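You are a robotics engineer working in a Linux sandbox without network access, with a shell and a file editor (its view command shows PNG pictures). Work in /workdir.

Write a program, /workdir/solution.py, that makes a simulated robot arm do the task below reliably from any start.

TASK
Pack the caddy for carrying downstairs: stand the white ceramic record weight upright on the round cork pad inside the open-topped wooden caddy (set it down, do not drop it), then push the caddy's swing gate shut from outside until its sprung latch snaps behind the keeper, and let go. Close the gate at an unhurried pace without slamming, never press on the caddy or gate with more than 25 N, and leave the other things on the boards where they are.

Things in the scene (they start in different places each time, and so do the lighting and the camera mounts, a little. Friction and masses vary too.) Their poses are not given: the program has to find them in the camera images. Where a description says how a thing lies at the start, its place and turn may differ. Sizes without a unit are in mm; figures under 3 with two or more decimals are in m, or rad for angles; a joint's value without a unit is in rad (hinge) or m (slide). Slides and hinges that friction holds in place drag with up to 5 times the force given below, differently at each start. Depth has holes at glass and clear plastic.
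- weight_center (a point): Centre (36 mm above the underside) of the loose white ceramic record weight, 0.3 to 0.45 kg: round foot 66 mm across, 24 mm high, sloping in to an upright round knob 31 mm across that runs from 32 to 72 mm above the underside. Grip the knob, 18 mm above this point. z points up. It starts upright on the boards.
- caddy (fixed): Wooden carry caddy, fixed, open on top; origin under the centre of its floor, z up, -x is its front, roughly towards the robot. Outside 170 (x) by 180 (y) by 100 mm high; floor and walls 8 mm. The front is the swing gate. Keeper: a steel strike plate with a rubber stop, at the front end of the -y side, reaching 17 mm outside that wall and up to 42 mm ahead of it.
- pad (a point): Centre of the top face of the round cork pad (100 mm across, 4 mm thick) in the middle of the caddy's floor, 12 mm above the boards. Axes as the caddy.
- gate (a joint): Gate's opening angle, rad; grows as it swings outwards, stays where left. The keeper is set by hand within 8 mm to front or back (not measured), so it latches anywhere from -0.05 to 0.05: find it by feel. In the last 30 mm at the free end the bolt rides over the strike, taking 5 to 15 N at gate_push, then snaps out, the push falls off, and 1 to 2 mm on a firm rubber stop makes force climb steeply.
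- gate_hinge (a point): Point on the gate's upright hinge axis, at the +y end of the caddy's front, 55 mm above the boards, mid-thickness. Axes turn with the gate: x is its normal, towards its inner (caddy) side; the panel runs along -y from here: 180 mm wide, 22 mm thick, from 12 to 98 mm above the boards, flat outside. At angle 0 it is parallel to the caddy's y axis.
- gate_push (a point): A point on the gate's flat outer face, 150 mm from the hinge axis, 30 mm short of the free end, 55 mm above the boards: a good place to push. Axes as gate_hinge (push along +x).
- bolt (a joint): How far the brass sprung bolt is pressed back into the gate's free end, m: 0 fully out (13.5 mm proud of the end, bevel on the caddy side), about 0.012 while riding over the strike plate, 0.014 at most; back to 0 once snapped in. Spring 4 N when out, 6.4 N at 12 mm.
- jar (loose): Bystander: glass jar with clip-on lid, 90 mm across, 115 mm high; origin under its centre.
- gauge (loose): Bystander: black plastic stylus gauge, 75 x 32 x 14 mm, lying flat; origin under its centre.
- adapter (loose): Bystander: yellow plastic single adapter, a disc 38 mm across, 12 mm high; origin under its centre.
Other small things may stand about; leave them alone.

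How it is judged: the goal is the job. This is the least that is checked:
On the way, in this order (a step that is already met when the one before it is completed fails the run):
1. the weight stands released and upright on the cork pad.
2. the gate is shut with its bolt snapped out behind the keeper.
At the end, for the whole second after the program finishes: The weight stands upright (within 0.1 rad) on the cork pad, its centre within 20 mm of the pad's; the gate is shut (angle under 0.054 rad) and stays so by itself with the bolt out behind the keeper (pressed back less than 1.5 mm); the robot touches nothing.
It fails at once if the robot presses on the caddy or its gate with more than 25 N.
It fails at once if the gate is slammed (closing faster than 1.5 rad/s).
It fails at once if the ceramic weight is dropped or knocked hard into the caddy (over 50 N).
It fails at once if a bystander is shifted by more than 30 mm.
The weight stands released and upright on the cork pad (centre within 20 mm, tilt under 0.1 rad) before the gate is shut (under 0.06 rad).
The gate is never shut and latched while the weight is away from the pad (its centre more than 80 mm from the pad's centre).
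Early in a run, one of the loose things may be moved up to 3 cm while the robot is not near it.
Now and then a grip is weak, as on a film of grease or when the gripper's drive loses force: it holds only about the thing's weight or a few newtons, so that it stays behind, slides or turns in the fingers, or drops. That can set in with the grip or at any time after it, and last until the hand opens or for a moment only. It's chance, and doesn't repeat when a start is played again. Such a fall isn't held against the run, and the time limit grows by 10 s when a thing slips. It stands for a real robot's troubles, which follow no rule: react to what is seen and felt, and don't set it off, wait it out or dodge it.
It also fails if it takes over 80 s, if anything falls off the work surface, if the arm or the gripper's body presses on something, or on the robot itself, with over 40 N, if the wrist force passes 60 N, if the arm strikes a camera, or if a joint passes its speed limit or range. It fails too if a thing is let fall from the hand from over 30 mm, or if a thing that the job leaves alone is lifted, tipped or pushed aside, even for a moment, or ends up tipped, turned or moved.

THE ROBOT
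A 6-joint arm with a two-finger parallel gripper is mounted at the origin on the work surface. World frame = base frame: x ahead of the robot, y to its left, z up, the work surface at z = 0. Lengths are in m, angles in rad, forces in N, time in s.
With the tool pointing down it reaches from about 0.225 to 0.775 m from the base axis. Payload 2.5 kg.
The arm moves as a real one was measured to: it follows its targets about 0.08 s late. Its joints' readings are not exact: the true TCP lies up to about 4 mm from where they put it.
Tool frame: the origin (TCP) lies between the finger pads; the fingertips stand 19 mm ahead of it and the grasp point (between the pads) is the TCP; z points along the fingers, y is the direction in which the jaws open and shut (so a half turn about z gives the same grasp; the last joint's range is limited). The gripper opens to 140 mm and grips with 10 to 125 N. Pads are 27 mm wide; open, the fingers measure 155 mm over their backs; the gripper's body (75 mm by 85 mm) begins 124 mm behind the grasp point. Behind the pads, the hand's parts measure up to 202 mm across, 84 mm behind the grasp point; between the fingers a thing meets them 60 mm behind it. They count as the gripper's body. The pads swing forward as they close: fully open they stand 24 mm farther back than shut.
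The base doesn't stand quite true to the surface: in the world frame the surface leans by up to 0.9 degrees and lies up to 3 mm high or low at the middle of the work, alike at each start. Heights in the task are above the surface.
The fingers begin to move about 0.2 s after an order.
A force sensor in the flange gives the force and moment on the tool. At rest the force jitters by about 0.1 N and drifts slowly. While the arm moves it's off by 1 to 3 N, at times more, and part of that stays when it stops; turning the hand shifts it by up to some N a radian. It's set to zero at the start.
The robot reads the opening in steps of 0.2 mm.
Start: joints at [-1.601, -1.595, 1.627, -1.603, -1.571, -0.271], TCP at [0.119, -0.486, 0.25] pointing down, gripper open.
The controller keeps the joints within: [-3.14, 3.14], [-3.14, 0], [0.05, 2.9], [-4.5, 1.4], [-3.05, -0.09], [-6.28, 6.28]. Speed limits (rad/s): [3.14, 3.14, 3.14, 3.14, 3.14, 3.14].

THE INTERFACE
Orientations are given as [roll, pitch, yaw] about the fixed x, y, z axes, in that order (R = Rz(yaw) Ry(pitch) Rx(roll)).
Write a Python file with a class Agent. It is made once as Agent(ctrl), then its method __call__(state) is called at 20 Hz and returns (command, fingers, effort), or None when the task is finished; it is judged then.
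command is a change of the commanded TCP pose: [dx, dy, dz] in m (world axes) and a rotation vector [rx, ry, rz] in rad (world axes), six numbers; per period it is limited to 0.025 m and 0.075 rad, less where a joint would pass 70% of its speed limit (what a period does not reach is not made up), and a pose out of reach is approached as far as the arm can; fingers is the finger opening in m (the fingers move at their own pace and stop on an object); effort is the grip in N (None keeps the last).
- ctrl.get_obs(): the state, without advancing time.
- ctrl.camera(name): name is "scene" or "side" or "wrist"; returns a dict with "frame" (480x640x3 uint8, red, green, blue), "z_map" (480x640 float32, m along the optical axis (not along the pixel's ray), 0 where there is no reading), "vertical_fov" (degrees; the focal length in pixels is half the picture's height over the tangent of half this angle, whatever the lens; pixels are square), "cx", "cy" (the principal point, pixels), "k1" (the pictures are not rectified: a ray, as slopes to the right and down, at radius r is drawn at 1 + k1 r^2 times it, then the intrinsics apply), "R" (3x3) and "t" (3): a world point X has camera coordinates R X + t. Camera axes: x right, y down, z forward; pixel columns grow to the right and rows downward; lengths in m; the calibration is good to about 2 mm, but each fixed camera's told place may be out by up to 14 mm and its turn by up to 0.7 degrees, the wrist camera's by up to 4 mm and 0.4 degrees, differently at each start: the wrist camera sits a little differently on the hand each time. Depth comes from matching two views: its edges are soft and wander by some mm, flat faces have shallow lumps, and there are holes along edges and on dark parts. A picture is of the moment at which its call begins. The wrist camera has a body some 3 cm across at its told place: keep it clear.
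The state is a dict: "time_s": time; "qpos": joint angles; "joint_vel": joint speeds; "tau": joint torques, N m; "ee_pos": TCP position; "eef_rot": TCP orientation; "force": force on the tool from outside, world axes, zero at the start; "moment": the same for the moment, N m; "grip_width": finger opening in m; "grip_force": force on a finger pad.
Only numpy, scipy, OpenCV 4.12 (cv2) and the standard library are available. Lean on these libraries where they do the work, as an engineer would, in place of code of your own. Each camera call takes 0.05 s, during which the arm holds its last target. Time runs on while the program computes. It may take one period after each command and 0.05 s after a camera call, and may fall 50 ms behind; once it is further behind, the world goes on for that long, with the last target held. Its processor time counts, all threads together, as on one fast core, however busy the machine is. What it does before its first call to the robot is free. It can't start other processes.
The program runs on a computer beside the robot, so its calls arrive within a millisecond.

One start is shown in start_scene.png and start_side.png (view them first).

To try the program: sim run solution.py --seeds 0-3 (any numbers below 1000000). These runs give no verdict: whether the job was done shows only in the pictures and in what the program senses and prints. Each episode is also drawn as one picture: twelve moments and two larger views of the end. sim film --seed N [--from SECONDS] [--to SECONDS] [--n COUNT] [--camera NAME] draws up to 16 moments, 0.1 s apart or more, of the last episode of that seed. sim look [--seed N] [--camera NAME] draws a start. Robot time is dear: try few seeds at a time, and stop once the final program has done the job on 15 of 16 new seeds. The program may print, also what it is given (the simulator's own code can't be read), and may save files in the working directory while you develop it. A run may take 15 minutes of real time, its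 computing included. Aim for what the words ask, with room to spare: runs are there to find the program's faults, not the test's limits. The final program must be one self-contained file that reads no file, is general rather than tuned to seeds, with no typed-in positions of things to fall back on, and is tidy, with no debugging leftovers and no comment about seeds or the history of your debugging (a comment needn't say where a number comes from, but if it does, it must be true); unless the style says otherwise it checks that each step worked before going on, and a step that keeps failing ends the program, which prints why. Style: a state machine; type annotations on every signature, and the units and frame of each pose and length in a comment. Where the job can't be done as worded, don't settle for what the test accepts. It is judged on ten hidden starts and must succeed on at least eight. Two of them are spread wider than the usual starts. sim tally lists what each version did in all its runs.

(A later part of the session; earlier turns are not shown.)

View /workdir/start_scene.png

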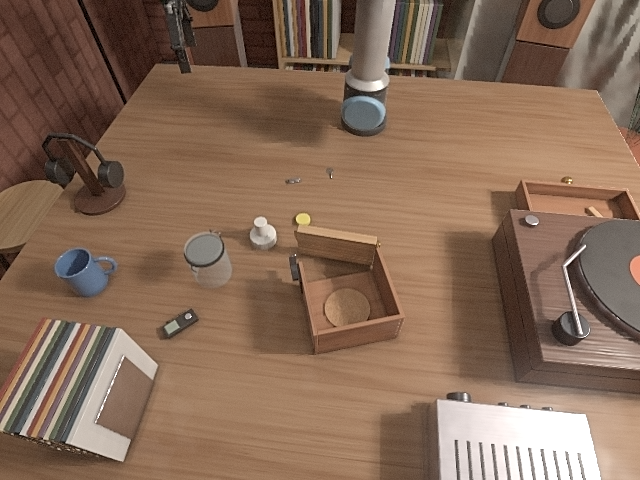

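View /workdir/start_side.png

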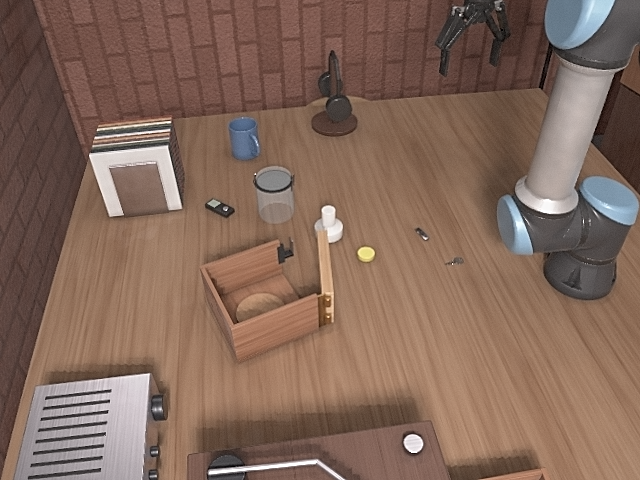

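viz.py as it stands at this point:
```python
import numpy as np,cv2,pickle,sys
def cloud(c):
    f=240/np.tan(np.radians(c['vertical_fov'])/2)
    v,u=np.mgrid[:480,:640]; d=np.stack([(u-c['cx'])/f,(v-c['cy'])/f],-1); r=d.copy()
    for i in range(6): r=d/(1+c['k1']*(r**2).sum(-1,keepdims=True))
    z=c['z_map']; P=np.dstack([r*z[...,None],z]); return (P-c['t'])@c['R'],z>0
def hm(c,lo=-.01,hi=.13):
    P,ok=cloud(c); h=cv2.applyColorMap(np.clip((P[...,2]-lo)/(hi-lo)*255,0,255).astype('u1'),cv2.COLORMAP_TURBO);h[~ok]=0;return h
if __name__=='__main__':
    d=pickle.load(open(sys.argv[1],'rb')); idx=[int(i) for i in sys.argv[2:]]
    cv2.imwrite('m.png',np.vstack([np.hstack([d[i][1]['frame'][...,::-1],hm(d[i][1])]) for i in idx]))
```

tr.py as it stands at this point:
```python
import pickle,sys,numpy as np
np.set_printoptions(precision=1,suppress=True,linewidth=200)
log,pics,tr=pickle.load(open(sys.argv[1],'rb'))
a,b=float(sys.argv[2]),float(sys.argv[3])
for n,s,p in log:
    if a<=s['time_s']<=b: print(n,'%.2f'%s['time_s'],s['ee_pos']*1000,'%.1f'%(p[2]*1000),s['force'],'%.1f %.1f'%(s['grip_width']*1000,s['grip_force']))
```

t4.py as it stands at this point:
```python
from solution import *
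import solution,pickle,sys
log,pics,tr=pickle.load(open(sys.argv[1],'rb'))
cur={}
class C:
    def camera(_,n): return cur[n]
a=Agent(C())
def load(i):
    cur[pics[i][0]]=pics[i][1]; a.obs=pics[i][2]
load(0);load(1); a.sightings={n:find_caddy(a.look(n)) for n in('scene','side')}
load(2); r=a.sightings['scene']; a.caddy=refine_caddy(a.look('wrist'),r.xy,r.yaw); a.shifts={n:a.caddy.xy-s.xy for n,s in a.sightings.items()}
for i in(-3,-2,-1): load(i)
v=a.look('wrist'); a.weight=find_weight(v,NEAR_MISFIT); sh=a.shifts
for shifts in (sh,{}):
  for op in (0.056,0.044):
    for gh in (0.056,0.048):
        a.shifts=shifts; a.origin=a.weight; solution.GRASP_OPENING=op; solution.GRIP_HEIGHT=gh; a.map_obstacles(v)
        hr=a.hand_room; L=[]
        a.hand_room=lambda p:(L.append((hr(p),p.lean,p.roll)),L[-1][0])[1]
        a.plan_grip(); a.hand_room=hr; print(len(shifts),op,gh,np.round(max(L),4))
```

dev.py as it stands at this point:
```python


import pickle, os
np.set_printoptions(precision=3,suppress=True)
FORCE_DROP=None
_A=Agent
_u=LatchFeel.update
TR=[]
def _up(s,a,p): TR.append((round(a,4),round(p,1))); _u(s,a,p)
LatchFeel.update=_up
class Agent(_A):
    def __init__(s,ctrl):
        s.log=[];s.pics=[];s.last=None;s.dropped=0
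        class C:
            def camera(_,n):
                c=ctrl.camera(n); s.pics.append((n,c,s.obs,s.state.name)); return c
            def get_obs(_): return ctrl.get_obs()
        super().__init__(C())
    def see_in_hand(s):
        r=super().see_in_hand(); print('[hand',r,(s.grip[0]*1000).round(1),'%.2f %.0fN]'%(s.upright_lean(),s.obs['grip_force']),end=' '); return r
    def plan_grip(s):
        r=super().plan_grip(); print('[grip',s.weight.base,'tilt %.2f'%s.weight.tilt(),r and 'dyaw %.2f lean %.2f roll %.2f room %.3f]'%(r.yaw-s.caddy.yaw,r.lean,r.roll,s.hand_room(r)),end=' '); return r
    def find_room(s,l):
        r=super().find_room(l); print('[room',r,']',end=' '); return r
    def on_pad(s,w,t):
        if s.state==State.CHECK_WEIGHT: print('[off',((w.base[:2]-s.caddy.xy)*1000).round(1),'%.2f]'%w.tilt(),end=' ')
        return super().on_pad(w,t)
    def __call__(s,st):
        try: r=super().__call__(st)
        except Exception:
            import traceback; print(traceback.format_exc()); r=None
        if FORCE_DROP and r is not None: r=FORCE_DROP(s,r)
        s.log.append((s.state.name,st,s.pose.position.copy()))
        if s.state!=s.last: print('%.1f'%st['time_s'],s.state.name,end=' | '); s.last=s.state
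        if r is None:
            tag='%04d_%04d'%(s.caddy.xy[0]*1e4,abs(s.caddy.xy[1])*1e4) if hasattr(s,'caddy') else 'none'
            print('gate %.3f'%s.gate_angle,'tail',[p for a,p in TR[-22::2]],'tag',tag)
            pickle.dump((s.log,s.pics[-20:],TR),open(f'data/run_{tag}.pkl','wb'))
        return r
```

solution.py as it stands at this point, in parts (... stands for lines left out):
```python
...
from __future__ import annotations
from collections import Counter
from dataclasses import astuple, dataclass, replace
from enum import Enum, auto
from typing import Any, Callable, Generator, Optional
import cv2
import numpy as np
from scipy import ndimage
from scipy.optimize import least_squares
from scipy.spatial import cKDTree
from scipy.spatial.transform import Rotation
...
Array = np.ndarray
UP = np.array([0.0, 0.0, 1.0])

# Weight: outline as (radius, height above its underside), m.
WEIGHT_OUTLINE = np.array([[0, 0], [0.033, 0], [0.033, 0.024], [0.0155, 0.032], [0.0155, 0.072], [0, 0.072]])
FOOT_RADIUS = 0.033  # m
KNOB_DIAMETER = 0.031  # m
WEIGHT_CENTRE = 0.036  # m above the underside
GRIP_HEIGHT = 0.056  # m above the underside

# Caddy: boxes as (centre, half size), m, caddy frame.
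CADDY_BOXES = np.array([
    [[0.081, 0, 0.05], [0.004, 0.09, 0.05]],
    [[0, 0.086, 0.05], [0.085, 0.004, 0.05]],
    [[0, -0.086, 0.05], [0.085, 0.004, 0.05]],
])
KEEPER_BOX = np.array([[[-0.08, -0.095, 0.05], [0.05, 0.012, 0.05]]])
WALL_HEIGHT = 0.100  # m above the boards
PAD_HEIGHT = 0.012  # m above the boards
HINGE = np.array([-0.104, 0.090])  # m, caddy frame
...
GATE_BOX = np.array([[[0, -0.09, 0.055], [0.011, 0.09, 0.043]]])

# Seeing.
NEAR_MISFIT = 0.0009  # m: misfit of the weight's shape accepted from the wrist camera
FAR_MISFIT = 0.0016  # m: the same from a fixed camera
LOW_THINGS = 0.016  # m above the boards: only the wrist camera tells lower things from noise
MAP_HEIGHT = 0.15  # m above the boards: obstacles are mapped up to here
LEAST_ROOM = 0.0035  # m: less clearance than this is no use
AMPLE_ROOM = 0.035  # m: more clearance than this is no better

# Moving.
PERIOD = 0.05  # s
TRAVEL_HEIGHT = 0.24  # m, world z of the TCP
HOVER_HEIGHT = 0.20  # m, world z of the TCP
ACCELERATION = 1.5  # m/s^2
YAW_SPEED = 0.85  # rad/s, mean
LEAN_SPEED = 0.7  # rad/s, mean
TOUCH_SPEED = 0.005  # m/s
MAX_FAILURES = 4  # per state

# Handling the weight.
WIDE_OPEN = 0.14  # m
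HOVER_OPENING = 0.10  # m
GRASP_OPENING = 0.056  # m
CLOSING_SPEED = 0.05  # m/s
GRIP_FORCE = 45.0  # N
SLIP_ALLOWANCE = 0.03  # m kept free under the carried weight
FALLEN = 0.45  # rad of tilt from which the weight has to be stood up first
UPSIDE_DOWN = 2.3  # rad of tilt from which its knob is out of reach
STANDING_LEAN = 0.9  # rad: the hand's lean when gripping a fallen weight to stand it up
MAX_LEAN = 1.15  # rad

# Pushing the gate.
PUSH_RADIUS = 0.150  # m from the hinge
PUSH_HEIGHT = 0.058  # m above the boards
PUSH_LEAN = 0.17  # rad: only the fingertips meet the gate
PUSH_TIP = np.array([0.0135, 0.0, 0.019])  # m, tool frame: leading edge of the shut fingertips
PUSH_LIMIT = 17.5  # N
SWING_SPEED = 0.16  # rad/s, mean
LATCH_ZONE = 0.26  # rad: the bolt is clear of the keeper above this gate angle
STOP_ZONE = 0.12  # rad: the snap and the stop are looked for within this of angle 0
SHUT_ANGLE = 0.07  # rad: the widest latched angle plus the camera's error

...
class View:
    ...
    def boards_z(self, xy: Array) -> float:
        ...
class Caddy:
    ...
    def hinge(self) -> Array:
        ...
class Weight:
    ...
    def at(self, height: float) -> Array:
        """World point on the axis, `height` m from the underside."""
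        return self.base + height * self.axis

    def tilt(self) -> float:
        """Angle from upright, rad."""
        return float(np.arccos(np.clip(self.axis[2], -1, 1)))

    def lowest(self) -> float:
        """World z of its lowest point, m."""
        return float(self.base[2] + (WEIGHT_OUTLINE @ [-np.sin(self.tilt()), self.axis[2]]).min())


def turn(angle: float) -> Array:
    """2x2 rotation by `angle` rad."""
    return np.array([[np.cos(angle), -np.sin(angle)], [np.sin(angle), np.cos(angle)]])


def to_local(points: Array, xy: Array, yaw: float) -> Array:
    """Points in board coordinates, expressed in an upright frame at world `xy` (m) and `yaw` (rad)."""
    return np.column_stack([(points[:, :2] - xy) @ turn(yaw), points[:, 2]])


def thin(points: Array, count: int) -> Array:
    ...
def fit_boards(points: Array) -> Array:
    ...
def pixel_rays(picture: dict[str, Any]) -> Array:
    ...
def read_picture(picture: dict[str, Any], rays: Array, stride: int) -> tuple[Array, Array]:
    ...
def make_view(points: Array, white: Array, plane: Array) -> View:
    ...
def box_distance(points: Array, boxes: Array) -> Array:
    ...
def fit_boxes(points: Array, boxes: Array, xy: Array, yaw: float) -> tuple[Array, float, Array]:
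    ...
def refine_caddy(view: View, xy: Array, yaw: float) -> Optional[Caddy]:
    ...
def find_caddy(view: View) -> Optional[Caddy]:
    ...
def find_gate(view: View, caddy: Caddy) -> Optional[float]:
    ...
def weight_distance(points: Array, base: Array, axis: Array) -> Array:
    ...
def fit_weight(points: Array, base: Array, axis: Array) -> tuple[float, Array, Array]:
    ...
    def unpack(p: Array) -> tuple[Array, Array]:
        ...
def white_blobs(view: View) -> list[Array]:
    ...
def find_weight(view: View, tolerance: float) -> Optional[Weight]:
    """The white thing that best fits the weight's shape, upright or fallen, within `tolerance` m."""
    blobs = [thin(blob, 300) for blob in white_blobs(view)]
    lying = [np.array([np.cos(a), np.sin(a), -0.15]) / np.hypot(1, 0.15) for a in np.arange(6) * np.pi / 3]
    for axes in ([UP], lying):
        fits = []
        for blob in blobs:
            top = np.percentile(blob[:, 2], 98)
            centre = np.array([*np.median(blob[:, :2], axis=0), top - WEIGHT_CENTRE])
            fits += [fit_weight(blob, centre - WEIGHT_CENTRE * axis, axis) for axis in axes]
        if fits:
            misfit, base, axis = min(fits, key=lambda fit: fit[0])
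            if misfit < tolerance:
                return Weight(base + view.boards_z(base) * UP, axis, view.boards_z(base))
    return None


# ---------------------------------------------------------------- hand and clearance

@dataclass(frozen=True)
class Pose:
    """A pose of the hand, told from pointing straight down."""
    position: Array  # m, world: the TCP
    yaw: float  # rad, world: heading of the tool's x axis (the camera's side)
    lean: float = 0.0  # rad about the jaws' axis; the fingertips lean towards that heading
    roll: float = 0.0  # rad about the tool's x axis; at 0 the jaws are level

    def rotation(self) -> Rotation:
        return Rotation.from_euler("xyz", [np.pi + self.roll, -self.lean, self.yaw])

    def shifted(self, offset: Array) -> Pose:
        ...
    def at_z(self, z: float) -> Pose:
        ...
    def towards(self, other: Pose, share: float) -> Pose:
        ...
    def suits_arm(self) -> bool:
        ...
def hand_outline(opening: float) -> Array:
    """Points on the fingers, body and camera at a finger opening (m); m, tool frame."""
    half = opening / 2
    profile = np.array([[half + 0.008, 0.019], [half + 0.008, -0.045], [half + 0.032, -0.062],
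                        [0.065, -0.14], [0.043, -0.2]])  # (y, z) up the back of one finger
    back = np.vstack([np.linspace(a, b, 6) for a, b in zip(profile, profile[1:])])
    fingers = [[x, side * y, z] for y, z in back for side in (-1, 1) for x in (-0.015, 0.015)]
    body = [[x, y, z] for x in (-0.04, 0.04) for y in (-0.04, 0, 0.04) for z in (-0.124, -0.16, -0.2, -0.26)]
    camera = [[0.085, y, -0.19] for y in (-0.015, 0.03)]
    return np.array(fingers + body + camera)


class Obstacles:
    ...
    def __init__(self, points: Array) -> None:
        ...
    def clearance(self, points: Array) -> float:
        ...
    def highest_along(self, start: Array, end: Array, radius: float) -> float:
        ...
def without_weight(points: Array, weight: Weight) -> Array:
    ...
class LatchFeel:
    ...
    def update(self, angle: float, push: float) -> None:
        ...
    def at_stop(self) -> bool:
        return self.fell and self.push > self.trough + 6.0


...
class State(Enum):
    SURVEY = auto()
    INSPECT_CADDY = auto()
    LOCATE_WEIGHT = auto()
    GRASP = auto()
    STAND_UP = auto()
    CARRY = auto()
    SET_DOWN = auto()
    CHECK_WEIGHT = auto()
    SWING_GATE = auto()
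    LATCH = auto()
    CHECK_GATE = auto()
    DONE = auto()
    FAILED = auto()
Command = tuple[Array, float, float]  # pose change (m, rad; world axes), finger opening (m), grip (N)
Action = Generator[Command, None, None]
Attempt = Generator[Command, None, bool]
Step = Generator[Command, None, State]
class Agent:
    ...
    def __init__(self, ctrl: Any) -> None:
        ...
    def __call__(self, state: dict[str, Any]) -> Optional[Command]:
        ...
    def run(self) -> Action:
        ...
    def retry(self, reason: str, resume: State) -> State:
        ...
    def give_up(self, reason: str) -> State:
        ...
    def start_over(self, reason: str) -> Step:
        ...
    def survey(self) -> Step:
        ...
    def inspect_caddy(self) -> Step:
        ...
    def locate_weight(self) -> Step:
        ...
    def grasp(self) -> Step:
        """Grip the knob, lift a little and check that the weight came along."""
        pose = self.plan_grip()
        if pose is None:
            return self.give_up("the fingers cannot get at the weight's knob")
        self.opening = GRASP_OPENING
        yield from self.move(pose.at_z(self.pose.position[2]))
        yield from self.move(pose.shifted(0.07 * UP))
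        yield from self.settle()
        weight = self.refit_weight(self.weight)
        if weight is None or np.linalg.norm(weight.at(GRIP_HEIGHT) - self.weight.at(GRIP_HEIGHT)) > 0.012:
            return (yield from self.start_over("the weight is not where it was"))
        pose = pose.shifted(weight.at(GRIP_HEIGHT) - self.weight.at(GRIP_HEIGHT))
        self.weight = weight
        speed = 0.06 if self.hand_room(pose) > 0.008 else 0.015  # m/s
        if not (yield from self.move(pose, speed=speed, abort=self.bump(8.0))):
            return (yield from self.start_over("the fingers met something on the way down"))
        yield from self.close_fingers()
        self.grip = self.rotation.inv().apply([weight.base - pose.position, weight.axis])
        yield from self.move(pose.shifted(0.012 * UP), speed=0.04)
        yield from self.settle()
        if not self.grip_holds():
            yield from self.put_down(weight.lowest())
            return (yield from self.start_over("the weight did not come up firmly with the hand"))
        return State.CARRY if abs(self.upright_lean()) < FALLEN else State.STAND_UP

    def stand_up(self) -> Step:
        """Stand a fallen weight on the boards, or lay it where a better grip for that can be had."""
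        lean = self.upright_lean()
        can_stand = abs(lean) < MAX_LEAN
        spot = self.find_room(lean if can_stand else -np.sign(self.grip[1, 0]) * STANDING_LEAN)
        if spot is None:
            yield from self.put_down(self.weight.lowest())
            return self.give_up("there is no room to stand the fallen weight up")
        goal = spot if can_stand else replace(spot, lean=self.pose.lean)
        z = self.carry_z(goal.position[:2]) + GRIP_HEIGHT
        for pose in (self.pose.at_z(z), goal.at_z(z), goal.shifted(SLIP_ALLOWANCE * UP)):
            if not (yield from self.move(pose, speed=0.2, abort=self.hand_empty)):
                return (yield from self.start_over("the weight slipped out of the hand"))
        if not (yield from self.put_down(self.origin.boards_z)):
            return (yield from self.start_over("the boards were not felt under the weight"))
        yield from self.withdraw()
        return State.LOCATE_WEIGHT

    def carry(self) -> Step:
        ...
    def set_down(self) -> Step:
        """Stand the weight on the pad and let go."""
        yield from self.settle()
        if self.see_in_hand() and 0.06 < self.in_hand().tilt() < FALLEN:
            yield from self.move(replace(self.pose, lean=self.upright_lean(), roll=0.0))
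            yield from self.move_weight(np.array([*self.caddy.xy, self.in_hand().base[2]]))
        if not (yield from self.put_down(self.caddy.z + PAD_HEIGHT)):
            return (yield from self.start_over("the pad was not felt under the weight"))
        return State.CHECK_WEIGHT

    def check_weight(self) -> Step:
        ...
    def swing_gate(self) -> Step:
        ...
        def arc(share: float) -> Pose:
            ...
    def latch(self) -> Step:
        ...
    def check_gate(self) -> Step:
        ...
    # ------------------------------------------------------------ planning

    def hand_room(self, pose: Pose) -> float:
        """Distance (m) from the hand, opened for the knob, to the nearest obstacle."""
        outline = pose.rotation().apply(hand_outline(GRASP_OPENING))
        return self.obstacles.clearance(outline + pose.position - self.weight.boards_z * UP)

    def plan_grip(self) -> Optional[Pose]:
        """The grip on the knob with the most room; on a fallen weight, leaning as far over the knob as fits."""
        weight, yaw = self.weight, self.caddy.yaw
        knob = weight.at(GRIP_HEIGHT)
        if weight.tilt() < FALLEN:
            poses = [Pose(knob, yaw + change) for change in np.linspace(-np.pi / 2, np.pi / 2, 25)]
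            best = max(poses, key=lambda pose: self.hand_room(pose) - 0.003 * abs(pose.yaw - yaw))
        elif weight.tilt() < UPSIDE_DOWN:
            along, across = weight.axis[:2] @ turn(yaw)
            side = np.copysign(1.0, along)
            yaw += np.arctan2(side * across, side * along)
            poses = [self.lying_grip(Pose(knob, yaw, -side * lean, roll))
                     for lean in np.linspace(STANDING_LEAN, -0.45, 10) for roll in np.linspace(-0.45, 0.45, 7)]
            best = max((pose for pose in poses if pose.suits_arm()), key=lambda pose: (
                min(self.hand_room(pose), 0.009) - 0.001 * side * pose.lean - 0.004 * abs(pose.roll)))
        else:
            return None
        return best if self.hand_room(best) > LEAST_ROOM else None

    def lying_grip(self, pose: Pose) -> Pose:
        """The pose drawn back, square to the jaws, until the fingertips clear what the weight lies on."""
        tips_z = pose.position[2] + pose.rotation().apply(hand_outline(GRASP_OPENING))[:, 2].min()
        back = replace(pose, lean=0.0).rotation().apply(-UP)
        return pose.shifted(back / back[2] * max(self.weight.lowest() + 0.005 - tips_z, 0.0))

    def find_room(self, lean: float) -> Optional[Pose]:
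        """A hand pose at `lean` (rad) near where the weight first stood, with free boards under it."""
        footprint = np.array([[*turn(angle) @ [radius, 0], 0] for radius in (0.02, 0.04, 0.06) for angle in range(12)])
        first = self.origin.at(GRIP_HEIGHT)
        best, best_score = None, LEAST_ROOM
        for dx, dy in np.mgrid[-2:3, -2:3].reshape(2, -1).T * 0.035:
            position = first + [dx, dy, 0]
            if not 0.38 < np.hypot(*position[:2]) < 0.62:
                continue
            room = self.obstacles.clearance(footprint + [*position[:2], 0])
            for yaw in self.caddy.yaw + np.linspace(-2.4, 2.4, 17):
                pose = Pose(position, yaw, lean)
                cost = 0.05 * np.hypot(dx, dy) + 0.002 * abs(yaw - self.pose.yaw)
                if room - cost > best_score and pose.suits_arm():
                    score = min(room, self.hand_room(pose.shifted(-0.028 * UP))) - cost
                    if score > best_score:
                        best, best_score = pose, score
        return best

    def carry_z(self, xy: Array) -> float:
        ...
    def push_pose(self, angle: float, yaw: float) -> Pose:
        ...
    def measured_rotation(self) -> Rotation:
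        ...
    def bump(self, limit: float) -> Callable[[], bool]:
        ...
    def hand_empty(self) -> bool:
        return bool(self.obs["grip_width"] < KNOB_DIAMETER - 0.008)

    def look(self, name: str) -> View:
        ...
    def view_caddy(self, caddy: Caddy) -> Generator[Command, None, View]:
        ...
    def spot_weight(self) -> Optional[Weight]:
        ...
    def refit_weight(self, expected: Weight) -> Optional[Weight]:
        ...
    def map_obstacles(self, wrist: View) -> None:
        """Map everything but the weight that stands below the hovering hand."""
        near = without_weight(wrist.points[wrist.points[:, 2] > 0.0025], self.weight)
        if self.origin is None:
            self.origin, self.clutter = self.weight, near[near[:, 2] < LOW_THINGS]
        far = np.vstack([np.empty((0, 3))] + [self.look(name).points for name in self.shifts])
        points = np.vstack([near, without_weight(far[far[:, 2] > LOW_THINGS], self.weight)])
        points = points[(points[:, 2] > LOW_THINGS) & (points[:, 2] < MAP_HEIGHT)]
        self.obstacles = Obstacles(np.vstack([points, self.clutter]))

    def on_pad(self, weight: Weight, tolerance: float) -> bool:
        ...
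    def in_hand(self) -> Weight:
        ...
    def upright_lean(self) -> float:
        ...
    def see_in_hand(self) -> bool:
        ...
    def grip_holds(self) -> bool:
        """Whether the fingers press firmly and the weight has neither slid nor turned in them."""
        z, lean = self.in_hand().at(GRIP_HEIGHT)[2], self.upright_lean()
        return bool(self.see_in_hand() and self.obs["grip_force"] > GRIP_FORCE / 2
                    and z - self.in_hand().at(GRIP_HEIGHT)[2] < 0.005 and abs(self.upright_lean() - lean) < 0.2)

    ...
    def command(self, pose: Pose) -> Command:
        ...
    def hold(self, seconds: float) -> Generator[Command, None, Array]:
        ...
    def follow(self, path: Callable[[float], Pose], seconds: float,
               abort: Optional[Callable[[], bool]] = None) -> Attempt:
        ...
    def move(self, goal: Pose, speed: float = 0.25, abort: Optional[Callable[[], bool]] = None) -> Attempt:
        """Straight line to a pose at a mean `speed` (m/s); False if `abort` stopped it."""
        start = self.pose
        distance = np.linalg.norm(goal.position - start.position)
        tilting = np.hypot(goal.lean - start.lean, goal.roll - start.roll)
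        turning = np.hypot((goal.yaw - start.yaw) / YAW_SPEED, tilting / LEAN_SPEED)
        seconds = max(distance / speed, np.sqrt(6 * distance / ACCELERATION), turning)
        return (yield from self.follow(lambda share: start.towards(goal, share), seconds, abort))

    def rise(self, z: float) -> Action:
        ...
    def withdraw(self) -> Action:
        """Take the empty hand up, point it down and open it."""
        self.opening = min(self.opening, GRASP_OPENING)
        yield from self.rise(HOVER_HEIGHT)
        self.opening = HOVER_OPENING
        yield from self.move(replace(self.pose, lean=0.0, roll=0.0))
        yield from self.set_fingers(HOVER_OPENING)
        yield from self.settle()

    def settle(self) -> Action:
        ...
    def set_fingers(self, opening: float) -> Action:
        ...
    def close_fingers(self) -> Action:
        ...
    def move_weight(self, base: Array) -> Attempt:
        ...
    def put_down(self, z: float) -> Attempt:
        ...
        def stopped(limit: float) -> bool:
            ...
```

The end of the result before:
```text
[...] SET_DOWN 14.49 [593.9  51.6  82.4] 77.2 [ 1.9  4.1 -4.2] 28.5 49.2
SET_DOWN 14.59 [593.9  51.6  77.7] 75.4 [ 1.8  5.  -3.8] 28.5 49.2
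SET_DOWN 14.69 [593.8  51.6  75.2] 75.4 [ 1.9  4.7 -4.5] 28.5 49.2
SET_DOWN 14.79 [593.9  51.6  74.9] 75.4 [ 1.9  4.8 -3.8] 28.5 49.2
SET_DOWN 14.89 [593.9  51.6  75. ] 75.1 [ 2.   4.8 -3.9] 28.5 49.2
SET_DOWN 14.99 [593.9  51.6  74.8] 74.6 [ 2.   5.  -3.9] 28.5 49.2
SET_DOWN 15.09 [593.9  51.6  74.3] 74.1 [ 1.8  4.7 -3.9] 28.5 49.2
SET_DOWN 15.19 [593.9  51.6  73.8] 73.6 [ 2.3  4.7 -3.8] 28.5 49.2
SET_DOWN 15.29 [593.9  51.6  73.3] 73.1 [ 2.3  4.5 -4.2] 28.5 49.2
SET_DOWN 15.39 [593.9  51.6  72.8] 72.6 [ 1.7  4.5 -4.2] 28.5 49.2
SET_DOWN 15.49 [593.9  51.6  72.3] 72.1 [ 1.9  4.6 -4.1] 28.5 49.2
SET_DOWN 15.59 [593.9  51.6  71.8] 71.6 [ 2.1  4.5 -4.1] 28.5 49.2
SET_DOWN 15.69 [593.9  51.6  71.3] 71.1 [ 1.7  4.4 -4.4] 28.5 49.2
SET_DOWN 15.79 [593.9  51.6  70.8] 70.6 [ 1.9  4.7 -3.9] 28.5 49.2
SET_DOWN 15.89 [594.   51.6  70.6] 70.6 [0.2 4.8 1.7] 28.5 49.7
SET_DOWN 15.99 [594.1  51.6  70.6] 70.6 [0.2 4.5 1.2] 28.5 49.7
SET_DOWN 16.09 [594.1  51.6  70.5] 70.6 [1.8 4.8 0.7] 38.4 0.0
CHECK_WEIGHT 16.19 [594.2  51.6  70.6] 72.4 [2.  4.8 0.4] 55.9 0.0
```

```bash
cd /workdir; python3 - <<'E'
s=open('solution.py').read()
a="return self.fell and self.push > self.trough + 6.0"
assert a in s
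s=s.replace(a,'"""Whether the push has climbed again, past anything the bolt sliding on the strike would take."""\n        return self.fell and self.push > max(self.trough + 6.0, 0.7 * self.peak)')
open('solution.py','w').write(s)
E
cat > t5.py <<'E'
from solution import *
import pickle,glob
np.set_printoptions(precision=3,suppress=True)
for f in sorted(glob.glob('data/run*.pkl')):
    log,pics,tr=pickle.load(open(f,'rb')); out=[]
    for n,c,s,st in pics:
        if n=='side' or s['grip_width']<0.04: continue
        class C:
            def camera(_,n): return c
        a=Agent(C()); a.obs=s; v=a.look(n); w=find_weight(v,0.0016)
        if w is None: continue
        from viz import cloud
        P,ok=cloud(c); k=ok&(np.linalg.norm(P-w.at(.036),axis=2)<.055)&(P[...,2]>w.base[2]+.008); m=weight_distance(P[k],w.base,w.axis)<.002
        h=cv2.cvtColor(c['frame'],cv2.COLOR_RGB2HSV)[k][m]; out.append('%s S%d V%d'%(n[0],np.percentile(h[:,1],90),np.percentile(h[:,2],10)))
        if n=='scene' and s['time_s']>3 and 'tall' not in ' '.join(out):
            p=v.points[(v.points[:,2]>.15)&(v.points[:,1]<-.3)&(v.points[:,2]<.25)]; 
            if len(p): d=np.linalg.norm(p[:,:2]-w.base[:2],axis=1); out.append('tall %.2f %s'%(d.min(),p[d.argmin()]))
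    print(f,out)
E
python3 t5.py
```

```bash
cd /workdir; (cat solution.py dev.py drop.py; echo DROP_AT=0.25) > try.py; sim run try.py --seeds 7| grep -v drawn; (cat solution.py dev.py drop.py; echo DROP_AT=0.06) > try.py; sim run try.py --seeds 101-102| grep -v drawn;  (cat solution.py dev.py drop.py; echo DROP_AT=0.33) > try.py; sim run try.py --seeds 103-104| grep -v drawn
```

```text
data/run_5946_0517.pkl ['s S73 V97', 'w S40 V126', 'w S23 V137', 's S70 V101', 'tall 0.04 [ 0.444 -0.393  0.216]', 'w S23 V134', 'w S31 V149', 'w S31 V145']
data/run_6638_0968.pkl ['s S68 V110', 's S71 V112', 'tall 0.49 [ 0.867 -0.379  0.15 ]', 'w S17 V137', 's S66 V115', 'w S14 V138', 'w S28 V161', 'w S27 V155']
data/run_6669_0541.pkl ['s S38 V148', 'w S21 V155', 'w S21 V156', 'w S19 V147', 'w S18 V151', 'w S24 V134', 'w S30 V143']
data/run_6796_1671.pkl ['s S69 V114', 's S75 V119', 'tall 0.39 [ 0.856 -0.384  0.16 ]', 'w S23 V126', 's S75 V113', 'w S24 V127', 'w S33 V164', 'w S33 V161']
data/run_6891_0293.pkl ['w S41 V123', 'w S39 V125', 'w S16 V150', 's S63 V112', 'tall 0.07 [ 0.475 -0.369  0.236]', 'w S18 V152', 'w S18 V151', 'w S17 V151', 's S71 V103', 'w S18 V152', 'w S21 V157', 'w S21 V152']
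data/run_6899_0067.pkl ['s S78 V113', 'w S38 V132', 'w S38 V131', 'w S18 V122', 's S74 V116', 'tall 0.42 [ 0.42  -0.647  0.155]', 'w S22 V122', 'w S26 V144', 'w S26 V139']
data/run_7002_0880.pkl ['s S45 V128', 's S49 V130', 'tall 0.29 [ 0.424 -0.642  0.17 ]', 'w S18 V136', 's S51 V123', 'w S16 V137', 'w S23 V152', 'w S23 V148']
data/run_7016_0447.pkl ['s S54 V139', 's S62 V135', 'tall 0.31 [ 0.418 -0.655  0.152]', 'w S13 V146', 's S62 V135', 'w S10 V151', 'w S24 V141', 'w S31 V143']
```

```text
seed 7: ran (42.71 s, 0.31 s of it while the program computed)
  peaks (forces smoothed over 0.04 s; joint_speed as a share of its limit): {'wrist_N': 10.16, 'joint_speed': 0.47}
  printed:
    0.0 SURVEY | 0.5 INSPECT_CADDY | 3.7 LOCATE_WEIGHT | [grip [ 0.393 -0.434 -0.005] tilt 0.04 dyaw 0.00 lean 0.00 roll 0.00 room 0.035] 6.4 GRASP | [hand True [ 0.7 -2.2 56.6] 0.01 44N] 10.3 CARRY | [hand True [ 0.6 -1.8 56.5] 0.01 44N] CARRY at 14.5 s: the weight slipped out of the hand; going on with LOCATE_WEIGHT.
    14.5 LOCATE_WEIGHT | [grip [ 0.585 -0.059  0.   ] tilt 0.03 dyaw -1.18 lean 0.00 roll 0.00 room 0.012] 15.3 GRASP | [hand True [-0.3 -1.4 56.3] 0.01 44N] 20.4 CARRY | [hand True [-0.1 -0.7 56.5] -0.00 44N] 22.8 SET_DOWN | [hand True [-0.1 -1.3 56.4] 0.01 44N] [hand True [-0.2 -1.5 56.4] 0.01 44N] 25.7 CHECK_WEIGHT | [off [-1.3 -0.3] 0.01] 28.0 SWING_GATE | 33.5 LATCH | 39.7 CHECK_GATE | Done: the weight stands on the pad and the gate is latched.
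    41.4 DONE | gate 0.020 tail [8.0, 8.4, 8.5, 2.6, 2.6, 2.5, 2.7, 0.9, 0.8, 1.9, 5.0] tag 6857_0427
1 run
seed 101: ran (30.12 s, 0.33 s of it while the program computed)
  peaks (forces smoothed over 0.04 s; joint_speed as a share of its limit): {'wrist_N': 10.62, 'joint_speed': 0.33}
  printed:
    0.0 SURVEY | 0.5 INSPECT_CADDY | 3.7 LOCATE_WEIGHT | [grip [ 0.431 -0.137 -0.001] tilt 0.01 dyaw 0.00 lean 0.00 roll 0.00 room 0.035] 5.2 GRASP | [hand True [ 0.3 -0.6 56.2] -0.01 44N] 9.1 CARRY | [hand True [ 0.9 -0.1 56.4] -0.01 44N] CARRY at 13.1 s: the weight slipped out of the hand; going on with LOCATE_WEIGHT.
    13.1 LOCATE_WEIGHT | 13.6 CHECK_WEIGHT | [off [ 6.4 -6.9] 0.03] 14.5 SWING_GATE | 20.6 LATCH | 27.1 CHECK_GATE | Done: the weight stands on the pad and the gate is latched.
    28.8 DONE | gate 0.024 tail [8.4, 8.4, 2.8, 2.5, 2.7, 1.9, 0.4, 0.5, 0.4, 2.1, 5.5] tag 6638_0968
seed 102: ran (15.82 s, 0.57 s of it while the program computed)
  peaks (forces smoothed over 0.04 s; joint_speed as a share of its limit): {'wrist_N': 5.57, 'joint_speed': 0.29}
  printed:
    0.0 SURVEY | 0.5 INSPECT_CADDY | 3.6 LOCATE_WEIGHT | [grip [ 0.43  -0.228 -0.007] tilt 0.04 dyaw 0.00 lean 0.00 roll 0.00 room 0.035] 5.3 GRASP | [hand True [ 0.3 -0.8 56.3] 0.00 44N] 9.2 CARRY | [hand True [-0.  -1.2 56.1] 0.00 44N] CARRY at 13.2 s: the weight slipped out of the hand; going on with LOCATE_WEIGHT.
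    13.2 LOCATE_WEIGHT | LOCATE_WEIGHT at 14.2 s: the weight has fallen over; going on with GRASP.
    [grip [0.59  0.056 0.033] tilt 1.75 None Giving up in GRASP: the fingers cannot get at the weight's knob.
    14.2 FAILED | gate 0.000 tail [] tag 6899_0065
2 run
seed 103: ran (44.36 s, 0.31 s of it while the program computed)
  peaks (forces smoothed over 0.04 s; joint_speed as a share of its limit): {'wrist_N': 10.31, 'joint_speed': 0.42}
  printed:
    0.0 SURVEY | 0.5 INSPECT_CADDY | 3.6 LOCATE_WEIGHT | [grip [ 0.478 -0.343 -0.005] tilt 0.02 dyaw 0.00 lean 0.00 roll 0.00 room 0.035] 5.5 GRASP | [hand True [-0.1  1.1 55.9] -0.00 44N] 9.5 CARRY | [hand True [-0.4  1.4 56. ] 0.00 44N] CARRY at 12.9 s: the weight slipped out of the hand; going on with LOCATE_WEIGHT.
    12.9 LOCATE_WEIGHT | [grip [ 0.565 -0.137 -0.003] tilt 0.02 dyaw -1.44 lean 0.00 roll 0.00 room 0.033] 13.7 GRASP | [hand True [-0.1  1.4 56.2] 0.00 44N] 19.2 CARRY | [hand True [-0.2  1.3 56.2] 0.01 44N] 21.9 SET_DOWN | [hand True [-0.3  1.2 56.1] 0.00 44N] [hand True [-0.   1.  56.3] 0.01 44N] 24.7 CHECK_WEIGHT | [off [ 1.1 -2.9] 0.03] 27.3 SWING_GATE | 33.5 LATCH | 41.4 CHECK_GATE | Done: the weight stands on the pad and the gate is latched.
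    43.0 DONE | gate -0.036 tail [7.8, 8.2, 8.4, 2.0, 1.9, 2.0, 0.4, 0.3, 0.6, 2.6, 5.2] tag 7016_0447
seed 104: ran (32.34 s, 1.69 s of it while the program computed)
  peaks (forces smoothed over 0.04 s; joint_speed as a share of its limit): {'wrist_N': 15.55, 'joint_speed': 0.42}
  printed:
    0.0 SURVEY | 0.5 INSPECT_CADDY | 3.9 LOCATE_WEIGHT | [grip [ 0.548 -0.384 -0.003] tilt 0.02 dyaw 0.00 lean 0.00 roll 0.00 room 0.035] 6.3 GRASP | [hand True [ 0.6 -1.2 56.4] -0.00 44N] 10.3 CARRY | [hand True [ 0.7 -1.2 56.4] -0.00 44N] CARRY at 13.9 s: the weight slipped out of the hand; going on with LOCATE_WEIGHT.
    13.9 LOCATE_WEIGHT | LOCATE_WEIGHT at 15.3 s: the weight has fallen over; going on with GRASP.
    [grip [ 0.583 -0.057  0.039] tilt 1.92 dyaw -0.78 lean 0.30 roll 0.15 room 0.006] 15.3 GRASP | GRASP at 20.3 s: the fingers met something on the way down; going on with LOCATE_WEIGHT.
    20.3 LOCATE_WEIGHT | LOCATE_WEIGHT at 21.0 s: the weight has fallen over; going on with GRASP.
    [grip [ 0.584 -0.057  0.039] tilt 1.92 dyaw -0.78 lean 0.15 roll 0.15 room 0.005] 21.0 GRASP | GRASP at 25.1 s: the fingers met something on the way down; going on with LOCATE_WEIGHT.
    25.1 LOCATE_WEIGHT | LOCATE_WEIGHT at 25.8 s: the weight has fallen over; going on with GRASP.
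    [grip [ 0.584 -0.057  0.039] tilt 1.92 dyaw -0.78 lean 0.15 roll 0.15 room 0.005] 25.8 GRASP | GRASP at 30.0 s: the fingers met something on the way down; going on with LOCATE_WEIGHT.
    30.0 LOCATE_WEIGHT | Giving up in LOCATE_WEIGHT: the weight has fallen over.
    30.7 FAILED | gate 0.000 tail [] tag 7002_0879
2 run
```

```bash
cd /workdir; python3 - <<'E'
from solution import *
import pickle
rows=[]
W=[]
log,pics,tr=pickle.load(open(f'data/run_6899_0065.pkl','rb'));W+=[[c for n,c,s,st in pics if n=='wrist'][-1]]
log,pics,tr=pickle.load(open(f'data/run_7002_0879.pkl','rb'));W+=[c for n,c,s,st in pics if n=='wrist'][-4:-2]
cv2.imwrite('m.png',np.hstack([c['frame'][...,::-1] for c in W]))
E
python3 tr.py data/run_7002_0879.pkl 18.3 19.3; python3 t4.py data/run_6899_0065.pkl
```

View /workdir/m.png

```text
GRASP 18.33 [549.8 -16.   98.7] 97.4 [0.2 0.8 0.7] 55.9 0.0
GRASP 18.38 [549.8 -16.   98.2] 96.8 [-0.2  1.2  0.7] 55.9 0.0
GRASP 18.43 [549.8 -16.   97.6] 96.2 [-0.1  1.   0.9] 55.9 0.0
GRASP 18.48 [549.8 -16.   97. ] 95.5 [-0.2  0.7  0.6] 55.9 0.0
GRASP 18.53 [549.8 -16.   96.4] 94.8 [-0.2  0.7  0.5] 55.9 0.0
GRASP 18.58 [549.8 -16.   95.8] 94.1 [0.2 0.7 0.6] 55.9 0.0
GRASP 18.63 [549.8 -16.   95.1] 93.3 [0.6 1.1 0.8] 55.9 0.0
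GRASP 18.68 [549.9 -15.9  94.3] 92.5 [0.1 0.8 1. ] 55.9 0.1
GRASP 18.73 [550.  -15.9  93.8] 91.7 [-1.3  1.1  5.2] 55.9 2.3
GRASP 18.78 [550.2 -16.   93.3] 93.3 [-3.5  1.4  9.3] 55.9 4.0
GRASP 18.83 [550.4 -16.   93. ] 94.9 [-2.4  1.7  9.1] 56.1 4.5
GRASP 18.88 [550.4 -16.   93.5] 99.2 [-2.2  1.9  5.3] 55.9 2.4
GRASP 18.93 [550.1 -16.   94.7] 105.9 [-0.5  0.8 -0.8] 55.9 0.0
GRASP 18.98 [549.9 -15.9  97.8] 114.5 [ 0.3  1.1 -1.8] 55.9 0.0
GRASP 19.03 [549.9 -15.9 103.4] 124.4 [-0.2  1.2 -1.5] 55.9 0.0
GRASP 19.08 [550.  -15.9 111. ] 135.3 [-0.6  1.5 -2.2] 55.9 0.0
GRASP 19.13 [550.1 -15.9 120.4] 146.7 [ 0.3  0.1 -0.2] 55.9 0.0
GRASP 19.18 [550.2 -16.  130.9] 158.0 [0.1 1.8 0.8] 55.9 0.0
GRASP 19.23 [550.2 -16.  142. ] 168.9 [1.3 1.6 0.2] 55.9 0.0
GRASP 19.28 [550.3 -16.  153.4] 178.8 [1.1 0.4 1.4] 55.9 0.0
2 0.056 0.056 [0.0034 0.     0.45  ]
2 0.056 0.048 [ 0.0034 -0.3     0.45  ]
2 0.044 0.056 [ 0.0021  0.3    -0.45  ]
2 0.044 0.048 [ 0.0023  0.3    -0.45  ]
0 0.056 0.056 [0.0036 0.     0.45  ]
0 0.056 0.048 [0.004 0.    0.45 ]
0 0.044 0.056 [ 0.0034 -0.3    -0.45  ]
0 0.044 0.048 [ 0.003 -0.3   -0.45 ]
```

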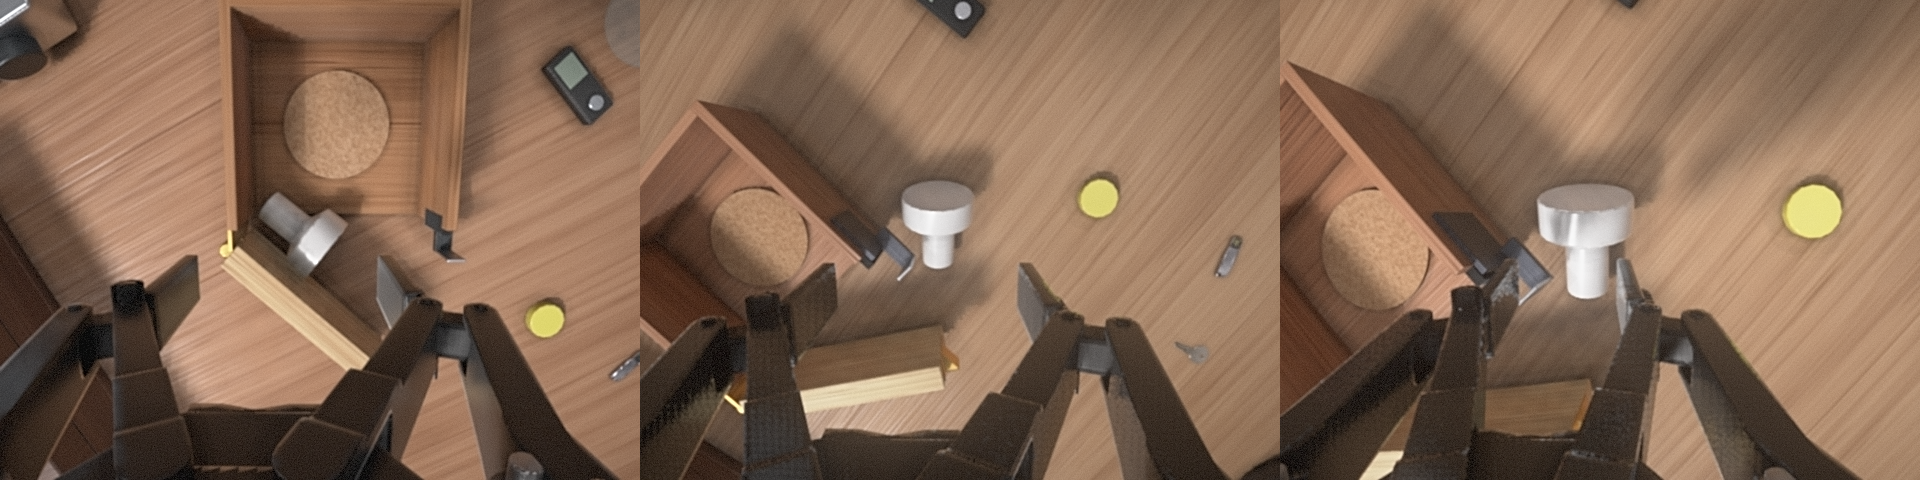

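```bash
cd /workdir; cp solution.py v_roll.py; python3 - <<'E'
s=open('solution.py').read()
def R(a,b):
    global s
    assert s.count(a)==1,(s.count(a),a)
    s=s.replace(a,b)
def B(a,b,new):
    global s
    i=s.index(a);j=s.index(b,i); s=s[:i]+new+s[j:]
R('''    """A pose of the hand, told from pointing straight down."""''','''    """A pose of the hand with its jaws level."""''')
R('''    lean: float = 0.0  # rad about the jaws' axis; the fingertips lean towards that heading
    roll: float = 0.0  # rad about the tool's x axis; at 0 the jaws are level
''','''    lean: float = 0.0  # rad from pointing down; the fingertips lean towards that heading
''')
R("np.pi + self.roll","np.pi")
R('''        tilting = np.hypot(goal.lean - start.lean, goal.roll - start.roll)
        turning = np.hypot((goal.yaw - start.yaw) / YAW_SPEED, tilting / LEAN_SPEED)
''','''        turning = np.hypot((goal.yaw - start.yaw) / YAW_SPEED, (goal.lean - start.lean) / LEAN_SPEED)
''')
s=s.replace(", roll=0.0","")
B("    def plan_grip","    def find_room",'''    def plan_grip(self) -> Optional[Pose]:
        """A grip that the hand has room for.

        An upright weight is taken by the knob from above. A fallen one is taken by the knob with the hand
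        leaning over it, or, where that does not fit, by the top of its foot's rim.
        """
        weight, yaw = self.weight, self.caddy.yaw
        knob = weight.at(GRIP_HEIGHT)
        if weight.tilt() < FALLEN:
            poses = [Pose(knob, yaw + change) for change in np.linspace(-np.pi / 2, np.pi / 2, 25)]
            poses.sort(key=lambda pose: 0.003 * abs(pose.yaw - yaw) - self.hand_room(pose))
        elif weight.tilt() < UPSIDE_DOWN:
            along = yaw + wrap(weight.heading() - yaw, np.pi)
            side = np.sign(np.cos(weight.heading() - along))
            poses = [Pose(knob, along, -side * lean).at_z(max(knob[2], weight.lowest() + LYING_GRIP_HEIGHT))
                     for lean in (STANDING_LEAN, STANDING_LEAN - 0.1)]
            outwards = UP - weight.axis[2] * weight.axis
            tips = weight.at(RIM_GRIP[1]) + RIM_GRIP[0] * outwards / np.linalg.norm(outwards)
            across = yaw + wrap(along + np.pi / 2 - yaw, np.pi)
            poses += [Pose(tips + FINGERTIP * UP, across, lean) for lean in (0.0, 0.2, -0.2)]
        else:
            return None
        return next((pose for pose in poses if pose.suits_arm() and self.hand_room(pose) > LEAST_ROOM), None)

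''')
R('''    def find_room(self, lean: float) -> Optional[Pose]:
        """A hand pose at `lean` (rad) near where the weight first stood, with free boards under it."""''','''    def find_room(self, lean: float, near_yaw: float) -> Optional[Pose]:
        """A hand pose at `lean` (rad) with free boards under it, near the weight's origin and world `near_yaw`."""''')
R("0.002 * abs(yaw - self.pose.yaw)","0.002 * abs(wrap(yaw - near_yaw, 2 * np.pi))")
R("self.hand_room(pose.shifted(-0.028 * UP))","self.hand_room(pose.at_z(self.origin.boards_z + LYING_GRIP_HEIGHT))")
R("                    score = min(room, self.hand_room(pose.at_z(self.origin.boards_z + LYING_GRIP_HEIGHT))) - cost\n","                    low = pose.at_z(self.origin.boards_z + LYING_GRIP_HEIGHT)\n                    score = min(room, self.hand_room(low)) - cost\n")
R("best, best_score = None, LEAST_ROOM","best, best_score = None, 0.0")
B("        lean = self.upright_lean()\n        can_stand","            if not (yield from self.move(pose, speed=0.2",'''        lean, heading = self.upright_lean(), self.in_hand().heading()
        can_stand = abs(self.grip[1, 1]) < 0.3 and abs(lean) < MAX_LEAN
        spot = self.find_room(lean, self.pose.yaw) if can_stand else self.find_room(-STANDING_LEAN, heading)
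        if spot is None:
            yield from self.put_down(self.weight.lowest())
            return self.give_up("there is no room to stand the fallen weight up")
        goal = spot if can_stand else Pose(spot.position, self.pose.yaw + wrap(spot.yaw - heading, 2 * np.pi))
        goal = goal.shifted(-goal.rotation().apply(self.grip[0] + GRIP_HEIGHT * self.grip[1]))
        z = self.carry_z(goal.position[:2]) + 2 * FOOT_RADIUS
        for pose in (self.pose.at_z(z), goal.at_z(z)):
''')
R("return State.CARRY if abs(self.upright_lean()) < FALLEN else State.STAND_UP","return State.CARRY if weight.tilt() < FALLEN else State.STAND_UP")
R('''        z, lean = self.in_hand().at(GRIP_HEIGHT)[2], self.upright_lean()
        return bool(self.see_in_hand() and self.obs["grip_force"] > GRIP_FORCE / 2
                    and z - self.in_hand().at(GRIP_HEIGHT)[2] < 0.005 and abs(self.upright_lean() - lean) < 0.2)
''','''        before = self.in_hand()
        if not self.see_in_hand() or self.obs["grip_force"] < GRIP_FORCE / 2:
            return False
        now = self.in_hand()
        return bool(before.at(WEIGHT_CENTRE)[2] - now.at(WEIGHT_CENTRE)[2] < 0.005 and now.tilt() < before.tilt() + 0.2)
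''')
R('''    def lowest(self)''','''    def heading(self) -> float:
        """World direction in which the knob of a fallen weight points, rad."""
        return float(np.arctan2(self.axis[1], self.axis[0]))

    def lowest(self)''')
R('''def to_local(''','''def wrap(angle: float, period: float) -> float:
    """The angle (rad) brought to within half a `period` of zero."""
    return (angle + period / 2) % period - period / 2


def to_local(''')
R("GRIP_HEIGHT = 0.056  # m above the underside\n","GRIP_HEIGHT = 0.056  # m above the underside\nRIM_GRIP = (0.019, 0.015)  # m, (radius, height above the underside): the fingertips when pinching the foot\n")
R("WIDE_OPEN = 0.14","FINGERTIP = 0.019  # m ahead of the TCP\nWIDE_OPEN = 0.14")
R("[half + 0.008, 0.019]","[half + 0.008, FINGERTIP]")
R("np.array([0.0135, 0.0, 0.019])","np.array([0.0135, 0.0, FINGERTIP])")
R("STANDING_LEAN = 0.9","LYING_GRIP_HEIGHT = 0.028  # m: least height of the leaning hand's TCP above the boards\nSTANDING_LEAN = 0.9")
R("LEAST_ROOM = 0.0035","LEAST_ROOM = 0.006")
R("self.hand_room(pose) > 0.008 else","self.hand_room(pose) > 0.01 else")
R("KNOB_DIAMETER - 0.008","KNOB_DIAMETER - 0.012")
R("the fingers cannot get at the weight's knob","the fingers cannot get at the weight")
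R('"""Grip the knob, lift a little','"""Grip the weight, lift a little')
R("        self.obstacles = Obstacles(np.vstack([points, self.clutter]))\n",'''        centre, half = KEEPER_BOX[0]  # its thin strike plate hardly shows in depth
        keeper = centre + half * np.mgrid[-1:1:50j, -1:1:12j, 1:2].reshape(3, -1).T
        keeper[:, :2] = self.caddy.xy + keeper[:, :2] @ turn(self.caddy.yaw).T
        self.obstacles = Obstacles(np.vstack([points, keeper, self.clutter]))
''')
open('solution.py','w').write(s)
d=open('dev.py').read()
d=d.replace(" roll %.2f","").replace("r.roll,","").replace("def find_room(s,l):","def find_room(s,l,y):").replace("find_room(l)","find_room(l,y)").replace("(s.upright_lean(),","(s.in_hand().tilt(),")
open('dev.py','w').write(d)
E
sed -i 's/^for shifts.*/a.origin=a.weight;a.map_obstacles(v);hr=a.hand_room;a.hand_room=lambda p:(print(p,hr(p)),hr(p))[1];print(a.plan_grip());sys.exit()\n&/' t4.py; python3 t4.py data/run_6899_0065.pkl
(cat solution.py dev.py drop.py; echo DROP_AT=0.06) > try.py; sim run try.py --seeds 102| grep -v drawn;  (cat solution.py dev.py drop.py; echo DROP_AT=0.33) > try.py; sim run try.py --seeds 104| grep -v drawn
```

```text
Pose(position=array([0.60665669, 0.06336506, 0.06768217]), yaw=-1.132624647267765, lean=0.0) 0.007072000354934581
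Pose(position=array([0.60665669, 0.06336506, 0.06768217]), yaw=-1.132624647267765, lean=0.0)
seed 102: ran (76.45 s, 0.7 s of it while the program computed)
  peaks (forces smoothed over 0.04 s; joint_speed as a share of its limit): {'wrist_N': 9.81, 'joint_speed': 0.5}
  printed:
    0.0 SURVEY | 0.5 INSPECT_CADDY | 3.6 LOCATE_WEIGHT | [grip [ 0.43  -0.227 -0.008] tilt 0.03 dyaw 0.00 lean 0.00 room 0.035] 5.3 GRASP | [hand True [ 0.5 -0.4 56.3] 0.00 44N] 9.2 CARRY | [hand True [ 0.1 -0.8 56.1] 0.00 44N] CARRY at 13.2 s: the weight slipped out of the hand; going on with LOCATE_WEIGHT.
    13.2 LOCATE_WEIGHT | LOCATE_WEIGHT at 14.2 s: the weight has fallen over; going on with GRASP.
    [grip [0.631 0.033 0.044] tilt 2.08 dyaw 0.64 lean 0.00 room 0.008] 14.2 GRASP | [hand True [-0.2 19.8 28.9] 2.08 39N] [room Pose(position=array([ 0.431, -0.229,  0.048]), yaw=np.float64(1.6243599934795683), lean=-0.9) ] 22.3 STAND_UP | [hand True [-0.2 19.9 28.9] 2.08 39N] 29.9 LOCATE_WEIGHT | LOCATE_WEIGHT at 30.5 s: the weight has fallen over; going on with GRASP.
    [grip [ 0.433 -0.278  0.03 ] tilt 1.92 dyaw -1.03 lean 0.90 room 0.035] 30.5 GRASP | [hand True [42.8 -0.5 36.2] 1.91 44N] [room Pose(position=array([ 0.396, -0.229,  0.048]), yaw=np.float64(-2.2756400065204314), lean=-1.009376171618632) ] 36.8 STAND_UP | [hand True [42.8 -0.3 36.2] 0.01 44N] 46.0 LOCATE_WEIGHT | [grip [ 0.391 -0.236 -0.008] tilt 0.04 dyaw 0.00 lean 0.00 room 0.035] 46.5 GRASP | [hand True [ 0.1 -0.6 56.1] 0.01 44N] 52.4 CARRY | [hand True [ 0.1 -0.9 56. ] 0.01 44N] 55.9 SET_DOWN | [hand True [ 0.3 -0.6 56.3] 0.01 44N] [hand True [ 0.2 -0.6 56.3] 0.00 44N] 58.7 CHECK_WEIGHT | [off [-0.3 -2. ] 0.00] 60.3 SWING_GATE | 66.8 LATCH | 73.5 CHECK_GATE | Done: the weight stands on the pad and the gate is latched.
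    75.1 DONE | gate -0.020 tail [8.3, 8.6, 8.4, 2.5, 2.8, 2.5, 1.3, 0.9, 0.6, 2.5, 5.8] tag 6899_0066
1 run
seed 104: ran (16.92 s, 0.87 s of it while the program computed)
  peaks (forces smoothed over 0.04 s; joint_speed as a share of its limit): {'wrist_N': 5.29, 'joint_speed': 0.3}
  printed:
    0.0 SURVEY | 0.5 INSPECT_CADDY | 3.9 LOCATE_WEIGHT | [grip [ 0.548 -0.384 -0.003] tilt 0.02 dyaw 0.00 lean 0.00 room 0.035] 6.3 GRASP | [hand True [ 0.6 -1.2 56.4] 0.00 44N] 10.3 CARRY | [hand True [ 0.7 -1.2 56.4] 0.00 44N] CARRY at 13.9 s: the weight slipped out of the hand; going on with LOCATE_WEIGHT.
    13.9 LOCATE_WEIGHT | LOCATE_WEIGHT at 15.3 s: the weight has fallen over; going on with GRASP.
    [grip [ 0.583 -0.057  0.039] tilt 1.92 None Giving up in GRASP: the fingers cannot get at the weight.
    15.3 FAILED | gate 0.000 tail [] tag 7002_0879
1 run
```

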